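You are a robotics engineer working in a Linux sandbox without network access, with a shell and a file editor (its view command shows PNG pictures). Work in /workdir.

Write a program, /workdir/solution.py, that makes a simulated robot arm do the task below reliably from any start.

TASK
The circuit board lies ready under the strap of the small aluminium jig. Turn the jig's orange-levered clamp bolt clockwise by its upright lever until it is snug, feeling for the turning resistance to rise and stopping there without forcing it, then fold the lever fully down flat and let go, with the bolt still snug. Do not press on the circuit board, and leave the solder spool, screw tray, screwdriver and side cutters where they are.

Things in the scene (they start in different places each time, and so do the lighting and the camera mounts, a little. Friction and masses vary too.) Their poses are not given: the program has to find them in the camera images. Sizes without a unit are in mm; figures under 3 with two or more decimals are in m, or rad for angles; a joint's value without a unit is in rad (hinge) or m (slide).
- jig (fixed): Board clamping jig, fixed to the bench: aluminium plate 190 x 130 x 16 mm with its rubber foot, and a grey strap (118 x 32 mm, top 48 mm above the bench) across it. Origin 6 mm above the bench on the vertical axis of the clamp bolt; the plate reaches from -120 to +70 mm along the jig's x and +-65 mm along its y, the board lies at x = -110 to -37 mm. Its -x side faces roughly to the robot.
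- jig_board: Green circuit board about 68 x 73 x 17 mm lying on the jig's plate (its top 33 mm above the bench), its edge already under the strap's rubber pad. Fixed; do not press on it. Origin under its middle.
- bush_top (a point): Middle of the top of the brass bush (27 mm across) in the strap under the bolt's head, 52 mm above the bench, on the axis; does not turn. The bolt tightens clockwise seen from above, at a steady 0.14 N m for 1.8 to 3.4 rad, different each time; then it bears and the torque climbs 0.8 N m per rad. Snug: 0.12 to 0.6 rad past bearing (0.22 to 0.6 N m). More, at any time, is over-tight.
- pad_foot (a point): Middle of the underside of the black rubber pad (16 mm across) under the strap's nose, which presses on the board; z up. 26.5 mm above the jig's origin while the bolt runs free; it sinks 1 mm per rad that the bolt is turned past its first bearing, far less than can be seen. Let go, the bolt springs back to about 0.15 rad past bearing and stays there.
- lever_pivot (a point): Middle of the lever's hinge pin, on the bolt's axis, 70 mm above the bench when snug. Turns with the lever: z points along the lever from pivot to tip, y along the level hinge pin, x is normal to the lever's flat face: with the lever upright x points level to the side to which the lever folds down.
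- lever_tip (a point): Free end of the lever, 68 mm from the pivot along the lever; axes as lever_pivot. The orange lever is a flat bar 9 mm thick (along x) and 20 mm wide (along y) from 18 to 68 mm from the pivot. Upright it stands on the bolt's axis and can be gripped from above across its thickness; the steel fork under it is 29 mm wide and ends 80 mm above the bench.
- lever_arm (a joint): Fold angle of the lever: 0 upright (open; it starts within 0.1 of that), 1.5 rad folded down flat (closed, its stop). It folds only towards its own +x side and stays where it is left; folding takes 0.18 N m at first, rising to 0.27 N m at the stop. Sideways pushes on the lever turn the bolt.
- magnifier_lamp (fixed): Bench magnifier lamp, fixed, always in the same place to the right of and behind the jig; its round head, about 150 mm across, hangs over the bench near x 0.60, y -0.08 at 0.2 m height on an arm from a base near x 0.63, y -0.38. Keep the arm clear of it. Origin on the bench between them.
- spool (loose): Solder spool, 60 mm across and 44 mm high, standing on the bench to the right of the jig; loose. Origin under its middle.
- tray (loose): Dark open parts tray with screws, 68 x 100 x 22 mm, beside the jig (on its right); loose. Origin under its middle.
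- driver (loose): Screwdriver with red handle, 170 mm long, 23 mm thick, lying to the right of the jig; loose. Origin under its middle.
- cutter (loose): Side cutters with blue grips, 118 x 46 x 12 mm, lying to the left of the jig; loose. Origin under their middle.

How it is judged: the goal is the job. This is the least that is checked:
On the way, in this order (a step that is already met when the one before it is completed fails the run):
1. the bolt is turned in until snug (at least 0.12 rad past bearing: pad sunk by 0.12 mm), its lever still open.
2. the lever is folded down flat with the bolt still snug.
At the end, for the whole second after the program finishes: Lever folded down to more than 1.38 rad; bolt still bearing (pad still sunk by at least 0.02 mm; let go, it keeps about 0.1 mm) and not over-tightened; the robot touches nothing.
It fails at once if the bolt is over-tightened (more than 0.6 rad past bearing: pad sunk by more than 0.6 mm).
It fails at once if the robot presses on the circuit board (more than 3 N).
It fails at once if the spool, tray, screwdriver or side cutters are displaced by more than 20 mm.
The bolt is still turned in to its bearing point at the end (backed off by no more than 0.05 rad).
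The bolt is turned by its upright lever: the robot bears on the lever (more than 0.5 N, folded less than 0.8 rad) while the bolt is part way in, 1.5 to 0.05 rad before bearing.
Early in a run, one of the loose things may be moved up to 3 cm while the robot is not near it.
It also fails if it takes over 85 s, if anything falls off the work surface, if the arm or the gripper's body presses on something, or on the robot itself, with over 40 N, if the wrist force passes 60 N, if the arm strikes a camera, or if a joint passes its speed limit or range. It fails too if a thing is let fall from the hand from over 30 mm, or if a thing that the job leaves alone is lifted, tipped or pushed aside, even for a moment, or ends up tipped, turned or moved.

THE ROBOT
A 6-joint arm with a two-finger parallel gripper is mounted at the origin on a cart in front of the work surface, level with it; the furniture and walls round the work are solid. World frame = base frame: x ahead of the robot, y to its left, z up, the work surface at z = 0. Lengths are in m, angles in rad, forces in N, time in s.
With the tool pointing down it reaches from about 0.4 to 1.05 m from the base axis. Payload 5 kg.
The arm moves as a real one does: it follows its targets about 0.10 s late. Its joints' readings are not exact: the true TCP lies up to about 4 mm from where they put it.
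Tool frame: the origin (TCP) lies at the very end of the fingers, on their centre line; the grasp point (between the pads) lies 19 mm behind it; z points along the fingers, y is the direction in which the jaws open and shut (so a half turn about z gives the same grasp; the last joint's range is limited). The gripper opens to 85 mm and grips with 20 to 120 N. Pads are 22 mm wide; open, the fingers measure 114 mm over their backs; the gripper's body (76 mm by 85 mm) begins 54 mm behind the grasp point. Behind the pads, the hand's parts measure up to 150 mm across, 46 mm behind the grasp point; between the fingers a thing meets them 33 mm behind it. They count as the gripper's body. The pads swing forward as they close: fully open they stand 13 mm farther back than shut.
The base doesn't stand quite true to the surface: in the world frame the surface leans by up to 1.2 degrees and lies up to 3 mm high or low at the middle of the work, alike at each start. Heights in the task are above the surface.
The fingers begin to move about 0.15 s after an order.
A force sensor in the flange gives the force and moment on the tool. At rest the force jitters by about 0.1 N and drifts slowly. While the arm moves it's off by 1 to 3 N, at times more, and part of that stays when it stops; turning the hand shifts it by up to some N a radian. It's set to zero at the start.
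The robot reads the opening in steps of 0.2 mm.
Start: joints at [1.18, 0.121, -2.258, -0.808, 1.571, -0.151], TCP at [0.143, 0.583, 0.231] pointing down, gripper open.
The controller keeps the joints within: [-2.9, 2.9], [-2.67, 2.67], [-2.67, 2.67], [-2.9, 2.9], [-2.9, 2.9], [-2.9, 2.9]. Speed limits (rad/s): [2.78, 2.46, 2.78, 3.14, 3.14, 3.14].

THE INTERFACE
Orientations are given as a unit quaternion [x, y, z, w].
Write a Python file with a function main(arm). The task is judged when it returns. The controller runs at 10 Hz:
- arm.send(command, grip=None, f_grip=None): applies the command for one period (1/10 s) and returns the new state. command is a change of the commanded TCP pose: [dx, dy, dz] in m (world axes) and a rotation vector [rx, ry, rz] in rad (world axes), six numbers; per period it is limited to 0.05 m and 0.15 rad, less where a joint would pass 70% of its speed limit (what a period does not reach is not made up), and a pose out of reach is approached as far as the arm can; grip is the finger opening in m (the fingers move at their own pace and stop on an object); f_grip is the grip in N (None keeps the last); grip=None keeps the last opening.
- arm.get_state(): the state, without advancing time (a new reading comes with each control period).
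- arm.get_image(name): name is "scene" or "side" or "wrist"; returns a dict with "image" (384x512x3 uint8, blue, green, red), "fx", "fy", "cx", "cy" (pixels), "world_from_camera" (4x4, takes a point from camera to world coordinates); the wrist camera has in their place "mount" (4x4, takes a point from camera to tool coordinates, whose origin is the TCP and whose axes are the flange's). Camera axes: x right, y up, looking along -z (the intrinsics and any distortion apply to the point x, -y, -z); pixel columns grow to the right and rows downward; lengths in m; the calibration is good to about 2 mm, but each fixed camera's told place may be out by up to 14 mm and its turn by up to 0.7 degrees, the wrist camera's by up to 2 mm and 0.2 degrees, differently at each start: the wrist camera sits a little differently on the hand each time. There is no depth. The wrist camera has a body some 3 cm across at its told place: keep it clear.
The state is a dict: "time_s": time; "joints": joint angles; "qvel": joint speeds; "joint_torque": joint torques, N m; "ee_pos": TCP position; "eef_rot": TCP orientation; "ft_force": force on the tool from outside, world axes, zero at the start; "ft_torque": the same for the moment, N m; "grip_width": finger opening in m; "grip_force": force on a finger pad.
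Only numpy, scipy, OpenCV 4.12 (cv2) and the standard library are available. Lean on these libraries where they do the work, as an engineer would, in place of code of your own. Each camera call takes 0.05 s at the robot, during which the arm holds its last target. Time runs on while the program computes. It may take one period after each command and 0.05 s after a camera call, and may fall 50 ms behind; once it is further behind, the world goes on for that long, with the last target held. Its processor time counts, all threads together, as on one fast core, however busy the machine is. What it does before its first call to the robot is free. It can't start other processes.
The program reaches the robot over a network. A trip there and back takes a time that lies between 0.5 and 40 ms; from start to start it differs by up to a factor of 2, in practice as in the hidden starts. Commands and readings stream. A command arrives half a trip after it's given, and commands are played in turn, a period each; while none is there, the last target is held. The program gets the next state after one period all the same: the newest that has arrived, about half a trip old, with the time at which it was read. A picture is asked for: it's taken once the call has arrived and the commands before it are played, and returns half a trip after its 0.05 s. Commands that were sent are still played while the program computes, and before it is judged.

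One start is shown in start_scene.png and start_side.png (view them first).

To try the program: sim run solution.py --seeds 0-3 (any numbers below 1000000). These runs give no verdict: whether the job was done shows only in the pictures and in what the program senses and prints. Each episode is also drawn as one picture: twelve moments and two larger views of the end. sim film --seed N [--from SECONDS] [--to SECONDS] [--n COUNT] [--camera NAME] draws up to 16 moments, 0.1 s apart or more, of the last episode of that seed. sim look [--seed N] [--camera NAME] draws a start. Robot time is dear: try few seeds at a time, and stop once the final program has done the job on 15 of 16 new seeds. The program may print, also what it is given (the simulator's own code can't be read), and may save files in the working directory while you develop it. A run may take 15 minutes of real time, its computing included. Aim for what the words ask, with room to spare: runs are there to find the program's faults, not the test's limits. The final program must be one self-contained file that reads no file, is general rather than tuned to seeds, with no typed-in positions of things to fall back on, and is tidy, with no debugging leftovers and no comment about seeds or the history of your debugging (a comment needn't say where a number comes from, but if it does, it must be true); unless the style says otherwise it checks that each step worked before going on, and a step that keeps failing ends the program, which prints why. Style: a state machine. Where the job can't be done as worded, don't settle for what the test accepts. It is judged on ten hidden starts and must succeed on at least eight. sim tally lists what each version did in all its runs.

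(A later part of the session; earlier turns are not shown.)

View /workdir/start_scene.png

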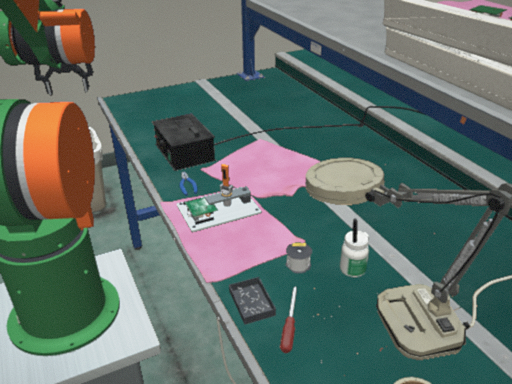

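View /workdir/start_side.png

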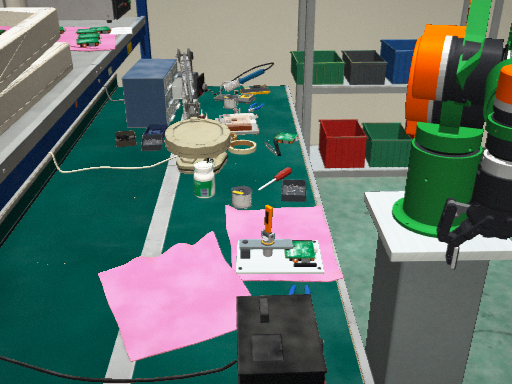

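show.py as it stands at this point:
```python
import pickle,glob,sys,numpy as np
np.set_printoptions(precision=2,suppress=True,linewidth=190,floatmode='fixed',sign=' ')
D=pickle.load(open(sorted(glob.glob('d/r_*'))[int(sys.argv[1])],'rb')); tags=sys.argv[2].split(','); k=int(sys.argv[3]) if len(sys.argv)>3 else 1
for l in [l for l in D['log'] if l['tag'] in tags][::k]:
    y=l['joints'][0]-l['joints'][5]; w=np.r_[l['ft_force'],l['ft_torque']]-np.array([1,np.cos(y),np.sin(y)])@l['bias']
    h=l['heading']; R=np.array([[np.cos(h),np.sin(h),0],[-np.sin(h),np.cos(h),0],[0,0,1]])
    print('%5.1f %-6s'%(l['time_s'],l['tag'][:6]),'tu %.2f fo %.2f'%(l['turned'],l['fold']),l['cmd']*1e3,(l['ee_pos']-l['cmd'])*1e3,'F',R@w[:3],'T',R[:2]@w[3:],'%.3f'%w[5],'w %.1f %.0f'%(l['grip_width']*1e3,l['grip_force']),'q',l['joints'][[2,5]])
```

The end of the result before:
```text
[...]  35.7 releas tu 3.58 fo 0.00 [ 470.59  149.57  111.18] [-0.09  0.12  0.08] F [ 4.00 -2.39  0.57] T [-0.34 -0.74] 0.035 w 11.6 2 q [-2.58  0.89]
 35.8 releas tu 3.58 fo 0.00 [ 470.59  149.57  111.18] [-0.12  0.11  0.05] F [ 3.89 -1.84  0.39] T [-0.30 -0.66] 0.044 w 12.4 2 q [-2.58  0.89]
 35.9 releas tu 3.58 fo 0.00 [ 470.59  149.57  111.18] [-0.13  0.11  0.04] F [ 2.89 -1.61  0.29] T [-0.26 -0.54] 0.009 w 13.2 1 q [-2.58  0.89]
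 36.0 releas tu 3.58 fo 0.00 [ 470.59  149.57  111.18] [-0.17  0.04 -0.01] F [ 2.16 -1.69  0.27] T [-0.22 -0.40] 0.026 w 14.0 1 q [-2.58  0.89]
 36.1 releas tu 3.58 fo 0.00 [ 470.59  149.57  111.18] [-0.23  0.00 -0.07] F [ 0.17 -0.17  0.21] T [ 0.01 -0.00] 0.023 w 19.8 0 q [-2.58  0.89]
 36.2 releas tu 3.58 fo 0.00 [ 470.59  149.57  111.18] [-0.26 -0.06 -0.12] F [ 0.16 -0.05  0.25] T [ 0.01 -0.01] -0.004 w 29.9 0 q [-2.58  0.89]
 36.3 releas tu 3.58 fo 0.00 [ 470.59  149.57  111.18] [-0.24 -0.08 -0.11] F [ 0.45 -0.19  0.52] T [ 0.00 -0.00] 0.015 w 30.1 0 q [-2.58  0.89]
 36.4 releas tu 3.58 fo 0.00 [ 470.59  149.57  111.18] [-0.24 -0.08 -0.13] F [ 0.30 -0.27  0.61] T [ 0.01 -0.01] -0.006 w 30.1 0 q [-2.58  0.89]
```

```bash
cd /workdir; python3 show.py -1 find_side,fold
```

View /workdir/pics/film_14_0.png

```text
 36.5 find_s tu 3.58 fo 0.00 [ 470.68  149.84  111.60] [-0.36 -0.33 -0.53] F [ 0.54 -0.47  0.19] T [-0.01 -0.00] 0.003 w 30.1 0 q [-2.58  0.89]
 36.6 find_s tu 3.58 fo 0.00 [ 471.12  151.18  113.70] [-1.16 -1.70 -2.59] F [ 0.40 -0.14 -0.03] T [-0.01 -0.00] -0.003 w 30.1 0 q [-2.58  0.88]
 36.7 find_s tu 3.58 fo 0.00 [ 471.85  153.41  117.18] [-2.52 -3.03 -5.07] F [ 0.00 -0.73 -0.68] T [-0.00  0.02] 0.003 w 30.1 0 q [-2.58  0.87]
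 36.8 find_s tu 3.58 fo 0.00 [ 472.57  155.64  120.66] [-2.05 -2.82 -4.55] F [ 0.57  0.66  0.13] T [ 0.01  0.02] 0.012 w 30.1 0 q [-2.58  0.86]
 36.9 find_s tu 3.58 fo 0.00 [ 473.01  156.98  122.75] [-0.07 -1.40 -1.05] F [-0.80  0.31 -0.18] T [-0.00 -0.01] -0.012 w 30.1 0 q [-2.58  0.85]
 37.0 find_s tu 3.58 fo 0.00 [ 473.10  157.25  123.18] [ 1.25  0.02  2.13] F [ 0.44 -0.04  0.38] T [ 0.02 -0.01] 0.017 w 30.1 0 q [-2.57  0.84]
 37.1 find_s tu 3.58 fo 0.00 [ 473.10  157.25  123.18] [ 1.03  0.31  2.17] F [-0.30 -0.31  0.09] T [ 0.00  0.01] 0.001 w 30.1 0 q [-2.57  0.84]
 37.2 find_s tu 3.58 fo 0.00 [ 473.10  157.25  123.18] [ 0.40  0.23  0.86] F [-0.28 -0.30  0.08] T [-0.01  0.02] 0.004 w 30.1 0 q [-2.57  0.83]
 37.3 find_s tu 3.58 fo 0.00 [ 473.10  157.25  123.18] [-0.10  0.15 -0.22] F [-0.21 -0.38  0.07] T [-0.01  0.00] 0.001 w 30.1 0 q [-2.57  0.83]
 37.4 find_s tu 3.58 fo 0.00 [ 473.10  157.25  123.18] [-0.21  0.13 -0.45] F [ 0.08 -0.60  0.29] T [-0.02 -0.00] -0.007 w 30.1 0 q [-2.57  0.83]
 37.5 find_s tu 3.58 fo 0.00 [ 473.10  157.25  123.18] [-0.18  0.15 -0.42] F [ 0.10 -0.54 -0.01] T [ 0.01  0.02] -0.004 w 30.1 0 q [-2.57  0.83]
 37.6 find_s tu 3.58 fo 0.00 [ 473.10  157.25  123.18] [-0.20  0.16 -0.43] F [-0.12 -0.28  0.15] T [-0.01  0.02] 0.000 w 30.1 0 q [-2.57  0.83]
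 37.7 find_s tu 3.58 fo 0.00 [ 473.10  157.25  123.18] [-0.19  0.15 -0.43] F [-0.08 -0.40  0.19] T [-0.01  0.02] 0.006 w 30.1 0 q [-2.57  0.83]
 37.8 find_s tu 3.58 fo 0.00 [ 473.10  157.25  123.18] [-0.18  0.14 -0.42] F [-0.09 -0.33  0.13] T [ 0.00  0.02] 0.010 w 30.1 0 q [-2.57  0.83]
 37.9 find_s tu 3.58 fo 0.00 [ 473.10  157.25  123.18] [-0.19  0.13 -0.43] F [-0.15 -0.41  0.05] T [-0.02  0.02] -0.012 w 30.1 0 q [-2.57  0.83]
 38.0 find_s tu 3.58 fo 0.00 [ 473.10  157.25  123.18] [-0.20  0.16 -0.42] F [-0.29 -0.44  0.30] T [ 0.00  0.01] -0.001 w 30.1 0 q [-2.57  0.83]
 38.1 find_s tu 3.58 fo 0.00 [ 473.10  157.25  123.18] [-0.17  0.11 -0.42] F [-0.00 -0.05  0.29] T [ 0.01 -0.00] 0.016 w 30.1 0 q [-2.57  0.83]
 38.2 find_s tu 3.58 fo 0.00 [ 473.10  157.25  123.18] [-0.16  0.01 -0.44] F [-0.34 -0.58  0.06] T [-0.01  0.01] 0.006 w 30.1 0 q [-2.57  0.83]
 38.3 find_s tu 3.58 fo 0.00 [ 473.10  157.25  123.18] [-0.12 -0.02 -0.41] F [-0.27 -0.41 -0.07] T [-0.00  0.00] -0.003 w 30.1 0 q [-2.57  0.83]
 38.4 find_s tu 3.58 fo 0.00 [ 473.10  157.25  123.18] [-0.12 -0.02 -0.41] F [-0.23 -0.62 -0.19] T [-0.02  0.01] 0.020 w 30.1 0 q [-2.57  0.83]
 38.5 find_s tu 3.58 fo 0.00 [ 473.10  157.25  123.18] [-0.15  0.01 -0.42] F [-0.08 -0.62  0.30] T [ 0.00  0.02] 0.002 w 30.1 0 q [-2.57  0.83]
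 38.6 find_s tu 3.58 fo 0.00 [ 473.10  157.25  123.18] [-0.17 -0.03 -0.47] F [ 0.02 -0.59  0.25] T [ 0.01  0.01] -0.014 w 30.1 0 q [-2.57  0.83]
 38.7 find_s tu 3.58 fo 0.00 [ 473.10  157.25  123.18] [-0.17 -0.01 -0.46] F [-0.01 -0.35  0.18] T [-0.02 -0.00] 0.000 w 30.1 0 q [-2.57  0.83]
 38.8 find_s tu 3.58 fo 0.00 [ 473.12  157.28  122.85] [-0.20 -0.04 -0.13] F [ 0.00  0.05  0.18] T [-0.01 -0.01] -0.010 w 30.1 0 q [-2.57  0.83]
 38.9 find_s tu 3.58 fo 0.00 [ 473.37  157.57  122.90] [-0.52 -0.36 -0.36] F [ 0.16  0.29  0.03] T [-0.01 -0.00] 0.004 w 30.1 0 q [-2.57  0.83]
 39.0 find_s tu 3.58 fo 0.00 [ 473.61  157.86  122.95] [-0.87 -0.64 -0.61] F [ 0.37  0.24 -0.16] T [-0.00 -0.03] 0.008 w 30.1 0 q [-2.57  0.83]
 39.1 find_s tu 3.58 fo 0.00 [ 473.85  158.15  122.99] [-1.09 -0.95 -0.67] F [ 0.45  0.03 -0.09] T [-0.01 -0.02] -0.003 w 30.1 0 q [-2.57  0.83]
 39.2 find_s tu 3.58 fo 0.00 [ 474.09  158.44  123.04] [-1.01 -0.89 -0.47] F [ 0.34  0.79 -0.18] T [ 0.00 -0.01] -0.005 w 30.1 0 q [-2.57  0.84]
 39.3 find_s tu 3.58 fo 0.00 [ 474.33  158.73  123.08] [-0.43 -0.62  0.04] F [ 0.16  0.50 -0.30] T [ 0.01 -0.01] 0.002 w 30.1 0 q [-2.57  0.84]
 39.4 find_s tu 3.58 fo 0.00 [ 474.57  159.02  123.12] [-0.20 -0.42  0.17] F [ 0.27  0.75  0.16] T [ 0.03  0.00] 0.014 w 30.1 0 q [-2.57  0.84]
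 39.5 find_s tu 3.58 fo 0.00 [ 474.82  159.31  123.15] [-0.23 -0.34  0.12] F [ 0.23  0.82  0.13] T [ 0.02  0.01] 0.006 w 30.1 0 q [-2.57  0.84]
 39.6 find_s tu 3.58 fo 0.00 [ 475.06  159.60  123.18] [-0.32 -0.30  0.05] F [ 0.54  0.41 -0.50] T [ 0.03 -0.03] -0.003 w 30.1 0 q [-2.57  0.84]
 39.7 find_s tu 3.58 fo 0.00 [ 475.30  159.89  123.21] [-0.26 -0.25  0.10] F [ 0.31  0.53  0.20] T [ 0.03 -0.00] 0.007 w 30.1 0 q [-2.57  0.84]
 39.8 find_s tu 3.58 fo 0.00 [ 475.54  160.18  123.24] [-0.25 -0.26  0.10] F [-0.71  0.73  0.05] T [ 0.02  0.13] 0.010 w 30.1 0 q [-2.56  0.84]
 39.9 find_s tu 3.58 fo 0.00 [ 475.79  160.47  123.26] [-0.28 -0.30  0.09] F [-1.21  0.70 -0.29] T [ 0.03  0.28] -0.002 w 30.1 1 q [-2.56  0.84]
 40.0 find_s tu 3.58 fo 0.00 [ 476.03  160.76  123.29] [-0.33 -0.28  0.04] F [-2.21  0.75 -0.23] T [ 0.06  0.44] 0.010 w 30.1 1 q [-2.56  0.84]
 40.1 find_s tu 3.58 fo 0.00 [ 476.27  161.05  123.31] [-0.32 -0.32  0.04] F [-3.31  1.35 -0.05] T [ 0.08  0.60] 0.025 w 30.1 2 q [-2.56  0.84]
 40.2 find_s tu 3.58 fo 0.00 [ 476.51  161.34  123.32] [-0.32 -0.29  0.05] F [-2.95  0.94  0.22] T [ 0.08  0.64] 0.025 w 30.1 2 q [-2.56  0.84]
 40.3 find_s tu 3.58 fo 0.00 [ 476.76  161.63  123.34] [-0.32 -0.30  0.05] F [-3.18  0.94 -0.08] T [ 0.11  0.64] 0.022 w 30.1 2 q [-2.56  0.84]
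 40.4 find_s tu 3.58 fo 0.00 [ 477.00  161.92  123.35] [-0.29 -0.29  0.07] F [-3.40  1.24 -0.37] T [ 0.14  0.64] -0.003 w 30.1 2 q [-2.56  0.84]
 40.5 find_s tu 3.58 fo 0.00 [ 477.24  162.21  123.36] [-0.27 -0.27  0.10] F [-3.42  1.35 -0.26] T [ 0.16  0.65] 0.012 w 30.1 2 q [-2.56  0.84]
 40.6 find_s tu 3.58 fo 0.00 [ 477.49  162.50  123.36] [-0.26 -0.27  0.09] F [-2.94  1.21 -0.10] T [ 0.18  0.64] -0.003 w 30.1 2 q [-2.56  0.84]
 40.7 find_s tu 3.58 fo 0.00 [ 477.73  162.79  123.37] [-0.27 -0.28  0.11] F [-3.42  1.69 -0.53] T [ 0.22  0.65] 0.023 w 30.1 2 q [-2.56  0.84]
 40.8 find_s tu 3.58 fo 0.00 [ 477.97  163.08  123.37] [-0.28 -0.26  0.09] F [-3.30  1.80 -0.04] T [ 0.25  0.65] -0.012 w 30.1 2 q [-2.56  0.84]
 40.9 find_s tu 3.58 fo 0.00 [ 478.22  163.38  123.36] [-0.23 -0.26  0.15] F [-3.56  2.45  0.11] T [ 0.27  0.67] 0.002 w 30.1 2 q [-2.56  0.85]
 41.0 find_s tu 3.58 fo 0.00 [ 478.46  163.67  123.36] [-0.23 -0.24  0.14] F [-3.56  2.05 -0.34] T [ 0.30  0.65] 0.008 w 30.1 2 q [-2.55  0.85]
 41.1 find_s tu 3.58 fo 0.00 [ 478.70  163.96  123.35] [-0.27 -0.26  0.12] F [-3.60  2.34 -0.20] T [ 0.33  0.68] 0.003 w 30.1 2 q [-2.55  0.85]
 41.2 find_s tu 3.58 fo 0.00 [ 478.95  164.25  123.34] [-0.26 -0.28  0.13] F [-3.30  2.28  0.02] T [ 0.34  0.68] -0.006 w 30.1 2 q [-2.55  0.85]
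 41.3 find_s tu 3.58 fo 0.00 [ 479.19  164.54  123.33] [-0.24 -0.26  0.14] F [-3.39  2.26 -0.23] T [ 0.37  0.68] 0.016 w 30.1 2 q [-2.55  0.85]
 41.4 find_s tu 3.58 fo 0.00 [ 479.43  164.83  123.31] [-0.24 -0.27  0.14] F [-3.64  2.64 -0.11] T [ 0.39  0.68] -0.021 w 30.1 2 q [-2.55  0.85]
 41.5 find_s tu 3.58 fo 0.00 [ 479.67  165.12  123.30] [-0.24 -0.26  0.15] F [-3.16  2.55 -0.15] T [ 0.40  0.69] -0.002 w 30.1 2 q [-2.55  0.85]
 41.6 find_s tu 3.58 fo 0.00 [ 479.92  165.41  123.28] [-0.24 -0.24  0.15] F [-3.67  2.86 -0.30] T [ 0.44  0.67] -0.020 w 30.1 2 q [-2.55  0.85]
 41.7 find_s tu 3.58 fo 0.00 [ 480.16  165.70  123.25] [-0.23 -0.27  0.17] F [-3.70  2.78 -0.19] T [ 0.48  0.68] -0.006 w 30.1 2 q [-2.55  0.85]
 41.8 find_s tu 3.58 fo 0.00 [ 480.40  165.99  123.23] [-0.23 -0.24  0.17] F [-3.64  3.14 -0.05] T [ 0.50  0.71] -0.026 w 30.1 2 q [-2.55  0.85]
 41.9 find_s tu 3.58 fo 0.00 [ 480.64  166.28  123.20] [-0.23 -0.25  0.16] F [-3.46  2.97  0.21] T [ 0.51  0.71] -0.018 w 30.1 2 q [-2.55  0.85]
 42.0 find_s tu 3.58 fo 0.00 [ 480.89  166.57  123.17] [-0.25 -0.26  0.17] F [-3.57  2.84 -0.09] T [ 0.53  0.72] -0.013 w 30.1 2 q [-2.55  0.85]
 42.1 fold   tu 3.58 fo 0.18 [ 481.27  167.03  123.11] [-0.37 -0.39  0.19] F [-3.37  3.48  0.08] T [ 0.56  0.72] -0.010 w 30.1 2 q [-2.55  0.85]
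 42.2 fold   tu 3.58 fo 0.20 [ 481.79  167.65  123.03] [-0.53 -0.57  0.21] F [-3.61  2.90  0.17] T [ 0.59  0.72] -0.029 w 30.1 2 q [-2.54  0.85]
 42.3 fold   tu 3.58 fo 0.21 [ 482.44  168.43  122.90] [-0.64 -0.72  0.26] F [-4.00  3.40  0.27] T [ 0.63  0.73] -0.029 w 30.1 2 q [-2.54  0.85]
 42.4 fold   tu 3.58 fo 0.24 [ 483.23  169.38  122.73] [-0.73 -0.85  0.32] F [-3.90  3.83  0.82] T [ 0.72  0.74] -0.031 w 30.1 2 q [-2.54  0.85]
 42.5 fold   tu 3.58 fo 0.26 [ 484.16  170.49  122.48] [-0.87 -0.99  0.38] F [-4.06  4.12  0.97] T [ 0.80  0.73] -0.023 w 30.1 2 q [-2.54  0.86]
 42.6 fold   tu 3.58 fo 0.30 [ 485.21  171.75  122.15] [-1.03 -1.12  0.43] F [-4.12  5.13  1.27] T [ 0.89  0.76] -0.035 w 30.1 2 q [-2.53  0.86]
 42.7 fold   tu 3.58 fo 0.33 [ 486.40  173.17  121.72] [-1.14 -1.26  0.56] F [-3.56  5.16  1.54] T [ 1.01  0.76] -0.056 w 30.1 2 q [-2.53  0.86]
 42.8 fold   tu 3.58 fo 0.36 [ 487.57  174.57  121.23] [-1.16 -1.24  0.62] F [-3.65  5.22  1.25] T [ 1.06  0.75] -0.050 w 30.1 2 q [-2.53  0.86]
 42.9 fold   tu 3.58 fo 0.40 [ 488.73  175.97  120.67] [-1.16 -1.17  0.64] F [-3.53  5.29  1.83] T [ 0.99  0.75] -0.048 w 30.1 2 q [-2.52  0.86]
 43.0 fold   tu 3.58 fo 0.43 [ 489.88  177.34  120.05] [-1.18 -1.18  0.63] F [-3.48  6.14  2.46] T [ 1.08  0.75] -0.057 w 30.1 2 q [-2.52  0.87]
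 43.1 fold   tu 3.58 fo 0.47 [ 491.01  178.70  119.36] [-1.24 -1.18  0.62] F [-3.38  5.47  3.01] T [ 1.07  0.72] -0.041 w 30.1 2 q [-2.51  0.87]
 43.2 fold   tu 3.58 fo 0.50 [ 492.13  180.04  118.62] [-1.30 -1.19  0.56] F [-2.82  5.59  3.29] T [ 1.13  0.67] -0.033 w 30.1 2 q [-2.51  0.87]
 43.3 fold   tu 3.58 fo 0.54 [ 493.23  181.35  117.81] [-1.30 -1.11  0.64] F [-3.74  5.56  3.38] T [ 1.12  0.70] -0.056 w 30.1 2 q [-2.51  0.87]
 43.4 fold   tu 3.58 fo 0.57 [ 494.31  182.65  116.94] [-1.33 -1.07  0.65] F [-3.35  6.40  2.63] T [ 1.17  0.70] -0.051 w 30.1 2 q [-2.50  0.88]
 43.5 fold   tu 3.58 fo 0.61 [ 495.38  183.92  116.02] [-1.32 -1.04  0.72] F [-3.40  6.24  3.14] T [ 1.18  0.70] -0.058 w 30.1 2 q [-2.50  0.88]
 43.6 fold   tu 3.58 fo 0.65 [ 496.42  185.16  115.04] [-1.23 -1.07  0.79] F [-3.79  3.89  1.67] T [ 0.71  0.76] -0.023 w 30.1 2 q [-2.50  0.88]
 43.7 fold   tu 3.58 fo 0.68 [ 497.43  186.38  114.00] [-1.19 -1.06  0.83] F [-3.58  4.36  2.74] T [ 0.87  0.75] -0.035 w 30.1 2 q [-2.49  0.88]
 43.8 fold   tu 3.58 fo 0.72 [ 498.43  187.57  112.90] [-1.15 -1.03  0.91] F [-3.36  4.60  3.04] T [ 0.88  0.73] -0.024 w 30.1 2 q [-2.49  0.88]
 43.9 fold   tu 3.58 fo 0.75 [ 499.40  188.73  111.76] [-1.15 -0.98  0.96] F [-3.73  4.08  2.68] T [ 0.86  0.71] -0.037 w 30.1 2 q [-2.48  0.89]
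 44.0 fold   tu 3.58 fo 0.79 [ 500.34  189.86  110.56] [-1.09 -0.94  1.04] F [-3.75  4.43  3.30] T [ 0.86  0.71] -0.028 w 30.1 2 q [-2.48  0.89]
 44.1 fold   tu 3.58 fo 0.82 [ 501.25  190.95  109.31] [-1.05 -0.90  1.10] F [-3.52  4.56  2.87] T [ 0.86  0.73] -0.023 w 30.1 2 q [-2.48  0.89]
 44.2 fold   tu 3.58 fo 0.86 [ 502.14  192.01  108.01] [-1.00 -0.90  1.16] F [-2.45  5.27  3.57] T [ 0.94  0.68] -0.019 w 30.1 2 q [-2.47  0.89]
 44.3 fold   tu 3.58 fo 0.89 [ 502.99  193.04  106.66] [-0.99 -0.84  1.20] F [-2.89  4.94  2.99] T [ 0.93  0.68] -0.039 w 30.1 2 q [-2.47  0.89]
 44.4 fold   tu 3.58 fo 0.93 [ 503.82  194.03  105.27] [-0.93 -0.78  1.27] F [-3.46  5.27  2.89] T [ 0.94  0.68] -0.041 w 30.1 2 q [-2.47  0.89]
 44.5 fold   tu 3.58 fo 0.96 [ 504.61  194.98  103.84] [-0.89 -0.74  1.32] F [-2.58  5.42  3.38] T [ 0.92  0.65] -0.031 w 30.1 2 q [-2.46  0.90]
 44.6 fold   tu 3.58 fo 1.00 [ 505.37  195.89  102.36] [-0.87 -0.73  1.34] F [-2.76  5.22  3.68] T [ 0.96  0.65] -0.030 w 30.1 2 q [-2.46  0.90]
 44.7 fold   tu 3.58 fo 1.03 [ 506.10  196.76  100.84] [-0.81 -0.66  1.40] F [-2.82  4.66  3.66] T [ 0.91  0.62] -0.035 w 30.1 2 q [-2.46  0.90]
 44.8 fold   tu 3.58 fo 1.07 [ 506.80  197.59   99.28] [-0.78 -0.62  1.44] F [-3.00  5.24  3.51] T [ 0.94  0.61] -0.038 w 30.1 2 q [-2.46  0.90]
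 44.9 fold   tu 3.58 fo 1.10 [ 507.45  198.38   97.68] [-0.73 -0.56  1.49] F [-2.73  4.79  3.91] T [ 0.93  0.59] -0.049 w 30.1 2 q [-2.45  0.90]
 45.0 fold   tu 3.58 fo 1.14 [ 508.07  199.12   96.05] [-0.69 -0.51  1.54] F [-2.36  4.50  3.87] T [ 0.93  0.57] -0.029 w 30.1 2 q [-2.45  0.90]
 45.1 fold   tu 3.58 fo 1.17 [ 508.60  199.75   94.56] [-0.61 -0.41  1.39] F [-2.68  4.94  4.68] T [ 1.01  0.52] -0.062 w 30.1 2 q [-2.45  0.90]
 45.2 fold   tu 3.58 fo 1.19 [ 509.05  200.28   93.21] [-0.52 -0.29  1.22] F [-2.49  5.31  4.81] T [ 0.99  0.47] -0.057 w 30.1 2 q [-2.45  0.90]
 45.3 fold   tu 3.58 fo 1.22 [ 509.42  200.73   91.98] [-0.47 -0.19  1.07] F [-2.07  5.58  4.46] T [ 1.02  0.44] -0.054 w 30.1 2 q [-2.44  0.91]
 45.4 fold   tu 3.58 fo 1.24 [ 509.75  201.12   90.86] [-0.41 -0.13  0.97] F [-1.96  5.38  3.92] T [ 1.00  0.44] -0.067 w 30.1 2 q [-2.44  0.91]
 45.5 fold   tu 3.58 fo 1.26 [ 510.02  201.45   89.85] [-0.37 -0.06  0.88] F [-2.32  5.84  4.21] T [ 1.02  0.44] -0.057 w 30.1 2 q [-2.44  0.91]
 45.6 fold   tu 3.58 fo 1.28 [ 510.26  201.73   88.94] [-0.26 -0.02  0.84] F [-2.23  5.26  4.51] T [ 1.01  0.42] -0.039 w 30.1 2 q [-2.44  0.91]
 45.7 fold   tu 3.58 fo 1.30 [ 510.46  201.97   88.11] [-0.27  0.01  0.75] F [-1.95  5.55  4.69] T [ 1.01  0.41] -0.051 w 30.1 2 q [-2.44  0.91]
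 45.8 fold   tu 3.58 fo 1.31 [ 510.63  202.18   87.37] [-0.27  0.08  0.64] F [-1.95  5.24  4.63] T [ 0.99  0.42] -0.050 w 30.1 2 q [-2.44  0.91]
 45.9 fold   tu 3.58 fo 1.32 [ 510.78  202.36   86.70] [-0.21  0.10  0.61] F [-1.94  5.42  4.72] T [ 1.00  0.41] -0.049 w 30.1 2 q [-2.44  0.91]
 46.0 fold   tu 3.58 fo 1.34 [ 510.91  202.52   86.10] [-0.19  0.13  0.54] F [-1.58  5.29  4.34] T [ 1.00  0.42] -0.056 w 30.1 2 q [-2.44  0.91]
 46.1 fold   tu 3.58 fo 1.35 [ 511.02  202.65   85.55] [-0.19  0.14  0.47] F [-1.71  5.23  4.52] T [ 0.98  0.41] -0.060 w 30.1 2 q [-2.44  0.91]
 46.2 fold   tu 3.58 fo 1.36 [ 511.12  202.77   85.07] [-0.12  0.15  0.45] F [-1.80  5.16  4.69] T [ 0.98  0.42] -0.056 w 30.1 2 q [-2.44  0.91]
 46.3 fold   tu 3.58 fo 1.36 [ 511.21  202.87   84.63] [-0.14  0.18  0.40] F [-1.65  5.08  4.75] T [ 0.98  0.43] -0.052 w 30.1 2 q [-2.43  0.91]
 46.4 fold   tu 3.58 fo 1.37 [ 511.28  202.96   84.23] [-0.13  0.18  0.35] F [-1.71  5.28  4.62] T [ 0.99  0.41] -0.053 w 30.1 2 q [-2.43  0.91]
 46.5 fold   tu 3.58 fo 1.38 [ 511.34  203.03   83.88] [-0.14  0.20  0.30] F [-1.95  5.38  4.38] T [ 0.99  0.43] -0.057 w 30.1 2 q [-2.43  0.91]
 46.6 fold   tu 3.58 fo 1.39 [ 511.40  203.10   83.56] [-0.09  0.24  0.31] F [-1.48  5.25  4.77] T [ 0.99  0.42] -0.065 w 30.1 2 q [-2.43  0.91]
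 46.7 fold   tu 3.58 fo 1.39 [ 511.46  203.17   83.25] [-0.10  0.21  0.28] F [-1.49  5.41  4.47] T [ 0.95  0.40] -0.068 w 30.1 2 q [-2.43  0.91]
 46.8 fold   tu 3.58 fo 1.40 [ 511.51  203.23   82.94] [-0.08  0.22  0.34] F [-1.81  5.54  4.62] T [ 1.00  0.41] -0.042 w 30.1 2 q [-2.43  0.91]
 46.9 fold   tu 3.58 fo 1.40 [ 511.56  203.29   82.62] [-0.08  0.22  0.32] F [-1.65  5.23  4.80] T [ 0.98  0.42] -0.063 w 30.1 2 q [-2.43  0.91]
 47.0 fold   tu 3.58 fo 1.41 [ 511.61  203.36   82.31] [-0.09  0.24  0.33] F [-1.32  5.48  4.63] T [ 1.00  0.44] -0.045 w 30.1 2 q [-2.43  0.91]
 47.1 fold   tu 3.58 fo 1.42 [ 511.66  203.41   81.99] [-0.07  0.24  0.33] F [-1.88  5.44  4.91] T [ 1.00  0.41] -0.055 w 30.1 2 q [-2.43  0.91]
 47.2 fold   tu 3.58 fo 1.42 [ 511.71  203.47   81.67] [-0.08  0.24  0.32] F [-1.54  5.29  5.06] T [ 0.99  0.40] -0.070 w 30.1 2 q [-2.43  0.91]
 47.3 fold   tu 3.58 fo 1.43 [ 511.76  203.53   81.36] [-0.05  0.23  0.35] F [-1.33  5.57  4.86] T [ 0.99  0.39] -0.055 w 30.1 2 q [-2.43  0.91]
 47.4 fold   tu 3.58 fo 1.43 [ 511.81  203.59   81.04] [-0.05  0.23  0.35] F [-1.35  5.64  5.05] T [ 1.00  0.41] -0.064 w 30.1 2 q [-2.43  0.91]
 47.5 fold   tu 3.58 fo 1.44 [ 511.85  203.64   80.72] [-0.07  0.22  0.33] F [-1.81  5.46  4.92] T [ 1.00  0.42] -0.056 w 30.1 2 q [-2.43  0.91]
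 47.6 fold   tu 3.58 fo 1.45 [ 511.89  203.69   80.40] [-0.03  0.23  0.36] F [-1.58  5.22  4.93] T [ 0.96  0.40] -0.062 w 30.1 2 q [-2.43  0.91]
 47.7 fold   tu 3.58 fo 1.45 [ 511.94  203.74   80.09] [-0.04  0.25  0.36] F [-1.58  5.15  4.83] T [ 0.99  0.42] -0.063 w 30.1 2 q [-2.43  0.91]
 47.8 fold   tu 3.58 fo 1.46 [ 511.98  203.79   79.77] [-0.05  0.24  0.34] F [-1.85  5.54  5.00] T [ 0.99  0.40] -0.054 w 30.1 2 q [-2.43  0.91]
 47.9 fold   tu 3.58 fo 1.46 [ 512.02  203.84   79.45] [-0.03  0.24  0.36] F [-1.05  5.19  4.94] T [ 0.97  0.39] -0.058 w 30.1 2 q [-2.43  0.91]
 48.0 fold   tu 3.58 fo 1.47 [ 512.06  203.89   79.13] [-0.04  0.23  0.33] F [-1.23  5.25  4.69] T [ 0.99  0.39] -0.065 w 30.1 2 q [-2.43  0.91]
 48.1 fold   tu 3.58 fo 1.48 [ 512.09  203.93   78.81] [-0.04  0.25  0.34] F [-1.37  5.21  4.78] T [ 0.98  0.37] -0.061 w 30.1 2 q [-2.43  0.91]
 48.2 fold   tu 3.58 fo 1.48 [ 512.13  203.98   78.49] [-0.03  0.25  0.36] F [-1.42  4.98  4.78] T [ 1.00  0.39] -0.070 w 30.1 2 q [-2.43  0.91]
 48.3 fold   tu 3.58 fo 1.49 [ 512.17  204.02   78.17] [ 0.00  0.25  0.38] F [-1.82  5.22  4.98] T [ 0.94  0.39] -0.052 w 30.1 2 q [-2.43  0.91]
 48.4 fold   tu 3.58 fo 1.49 [ 512.20  204.06   77.85] [-0.01  0.23  0.36] F [-1.36  5.33  5.34] T [ 1.00  0.39] -0.071 w 30.1 2 q [-2.43  0.91]
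 48.5 fold   tu 3.58 fo 1.50 [ 512.23  204.10   77.53] [ 0.00  0.25  0.37] F [-1.32  4.99  4.84] T [ 0.96  0.36] -0.068 w 30.1 2 q [-2.43  0.91]
 48.6 fold   tu 3.58 fo 1.51 [ 512.26  204.14   77.21] [-0.02  0.28  0.36] F [-1.63  5.09  5.17] T [ 0.99  0.36] -0.058 w 30.1 2 q [-2.43  0.91]
 48.7 fold   tu 3.58 fo 1.51 [ 512.29  204.17   76.88] [-0.02  0.27  0.36] F [-1.37  4.79  5.12] T [ 0.99  0.37] -0.070 w 30.1 2 q [-2.43  0.91]
 48.8 fold   tu 3.58 fo 1.52 [ 512.32  204.21   76.56] [-0.02  0.28  0.36] F [-1.17  5.09  4.81] T [ 0.98  0.35] -0.059 w 30.1 2 q [-2.43  0.91]
 48.9 fold   tu 3.58 fo 1.52 [ 512.35  204.24   76.24] [ 0.00  0.28  0.40] F [-1.18  5.61  5.16] T [ 1.01  0.34] -0.052 w 30.1 2 q [-2.43  0.91]
 49.0 fold   tu 3.58 fo 1.53 [ 512.38  204.27   75.92] [-0.00  0.28  0.38] F [-1.19  5.10  5.24] T [ 1.00  0.34] -0.061 w 30.1 2 q [-2.43  0.91]
 49.1 fold   tu 3.58 fo 1.54 [ 512.40  204.30   75.59] [ 0.02  0.29  0.40] F [-1.28  4.98  5.59] T [ 1.02  0.35] -0.060 w 30.1 2 q [-2.43  0.91]
 49.2 fold   tu 3.58 fo 1.54 [ 512.43  204.33   75.27] [ 0.01  0.30  0.38] F [-0.72  5.82  5.77] T [ 1.02  0.32] -0.062 w 30.1 3 q [-2.43  0.91]
 49.3 fold   tu 3.58 fo 1.55 [ 512.45  204.36   74.95] [ 0.10  0.30  0.48] F [-1.13  5.65  6.79] T [ 1.03  0.33] -0.077 w 30.1 3 q [-2.43  0.91]
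 49.4 fold   tu 3.58 fo 1.55 [ 512.47  204.38   74.63] [ 0.13  0.32  0.51] F [-1.03  5.40  8.14] T [ 1.05  0.38] -0.085 w 30.1 4 q [-2.43  0.91]
 49.5 fold   tu 3.58 fo 1.56 [ 512.49  204.41   74.30] [ 0.22  0.36  0.61] F [-1.22  5.41  8.80] T [ 1.07  0.42] -0.085 w 30.1 4 q [-2.43  0.91]
 49.6 fold   tu 3.58 fo 1.57 [ 512.51  204.43   73.98] [ 0.32  0.37  0.69] F [-1.29  5.77  9.87] T [ 1.09  0.44] -0.089 w 30.1 5 q [-2.43  0.91]
 49.7 fold   tu 3.58 fo 1.57 [ 512.51  204.43   74.44] [ 0.37  0.39  0.00] F [-0.53  5.17 10.86] T [ 1.10  0.37] -0.089 w 30.1 5 q [-2.43  0.91]
 49.8 fold   tu 3.58 fo 1.57 [ 512.50  204.42   76.52] [ 0.31  0.40 -2.02] F [-0.73  5.18 10.30] T [ 1.03  0.38] -0.074 w 30.1 5 q [-2.43  0.91]
 49.9 fold   tu 3.58 fo 1.57 [ 512.49  204.41   79.44] [ 0.11  0.32 -3.97] F [-3.26  3.15  4.21] T [ 0.55  0.72] -0.029 w 30.1 2 q [-2.43  0.91]
 50.0 fold   tu 3.58 fo 1.57 [ 512.48  204.40   81.51] [ 0.76  0.49 -2.86] F [-0.05  0.31 -0.42] T [ 0.02 -0.02] -0.004 w 30.1 0 q [-2.43  0.91]
 50.1 fold   tu 3.58 fo 1.57 [ 512.48  204.40   81.98] [ 1.60  0.66  0.49] F [ 0.74 -0.16 -0.72] T [ 0.01 -0.01] -0.006 w 30.1 0 q [-2.43  0.91]
```

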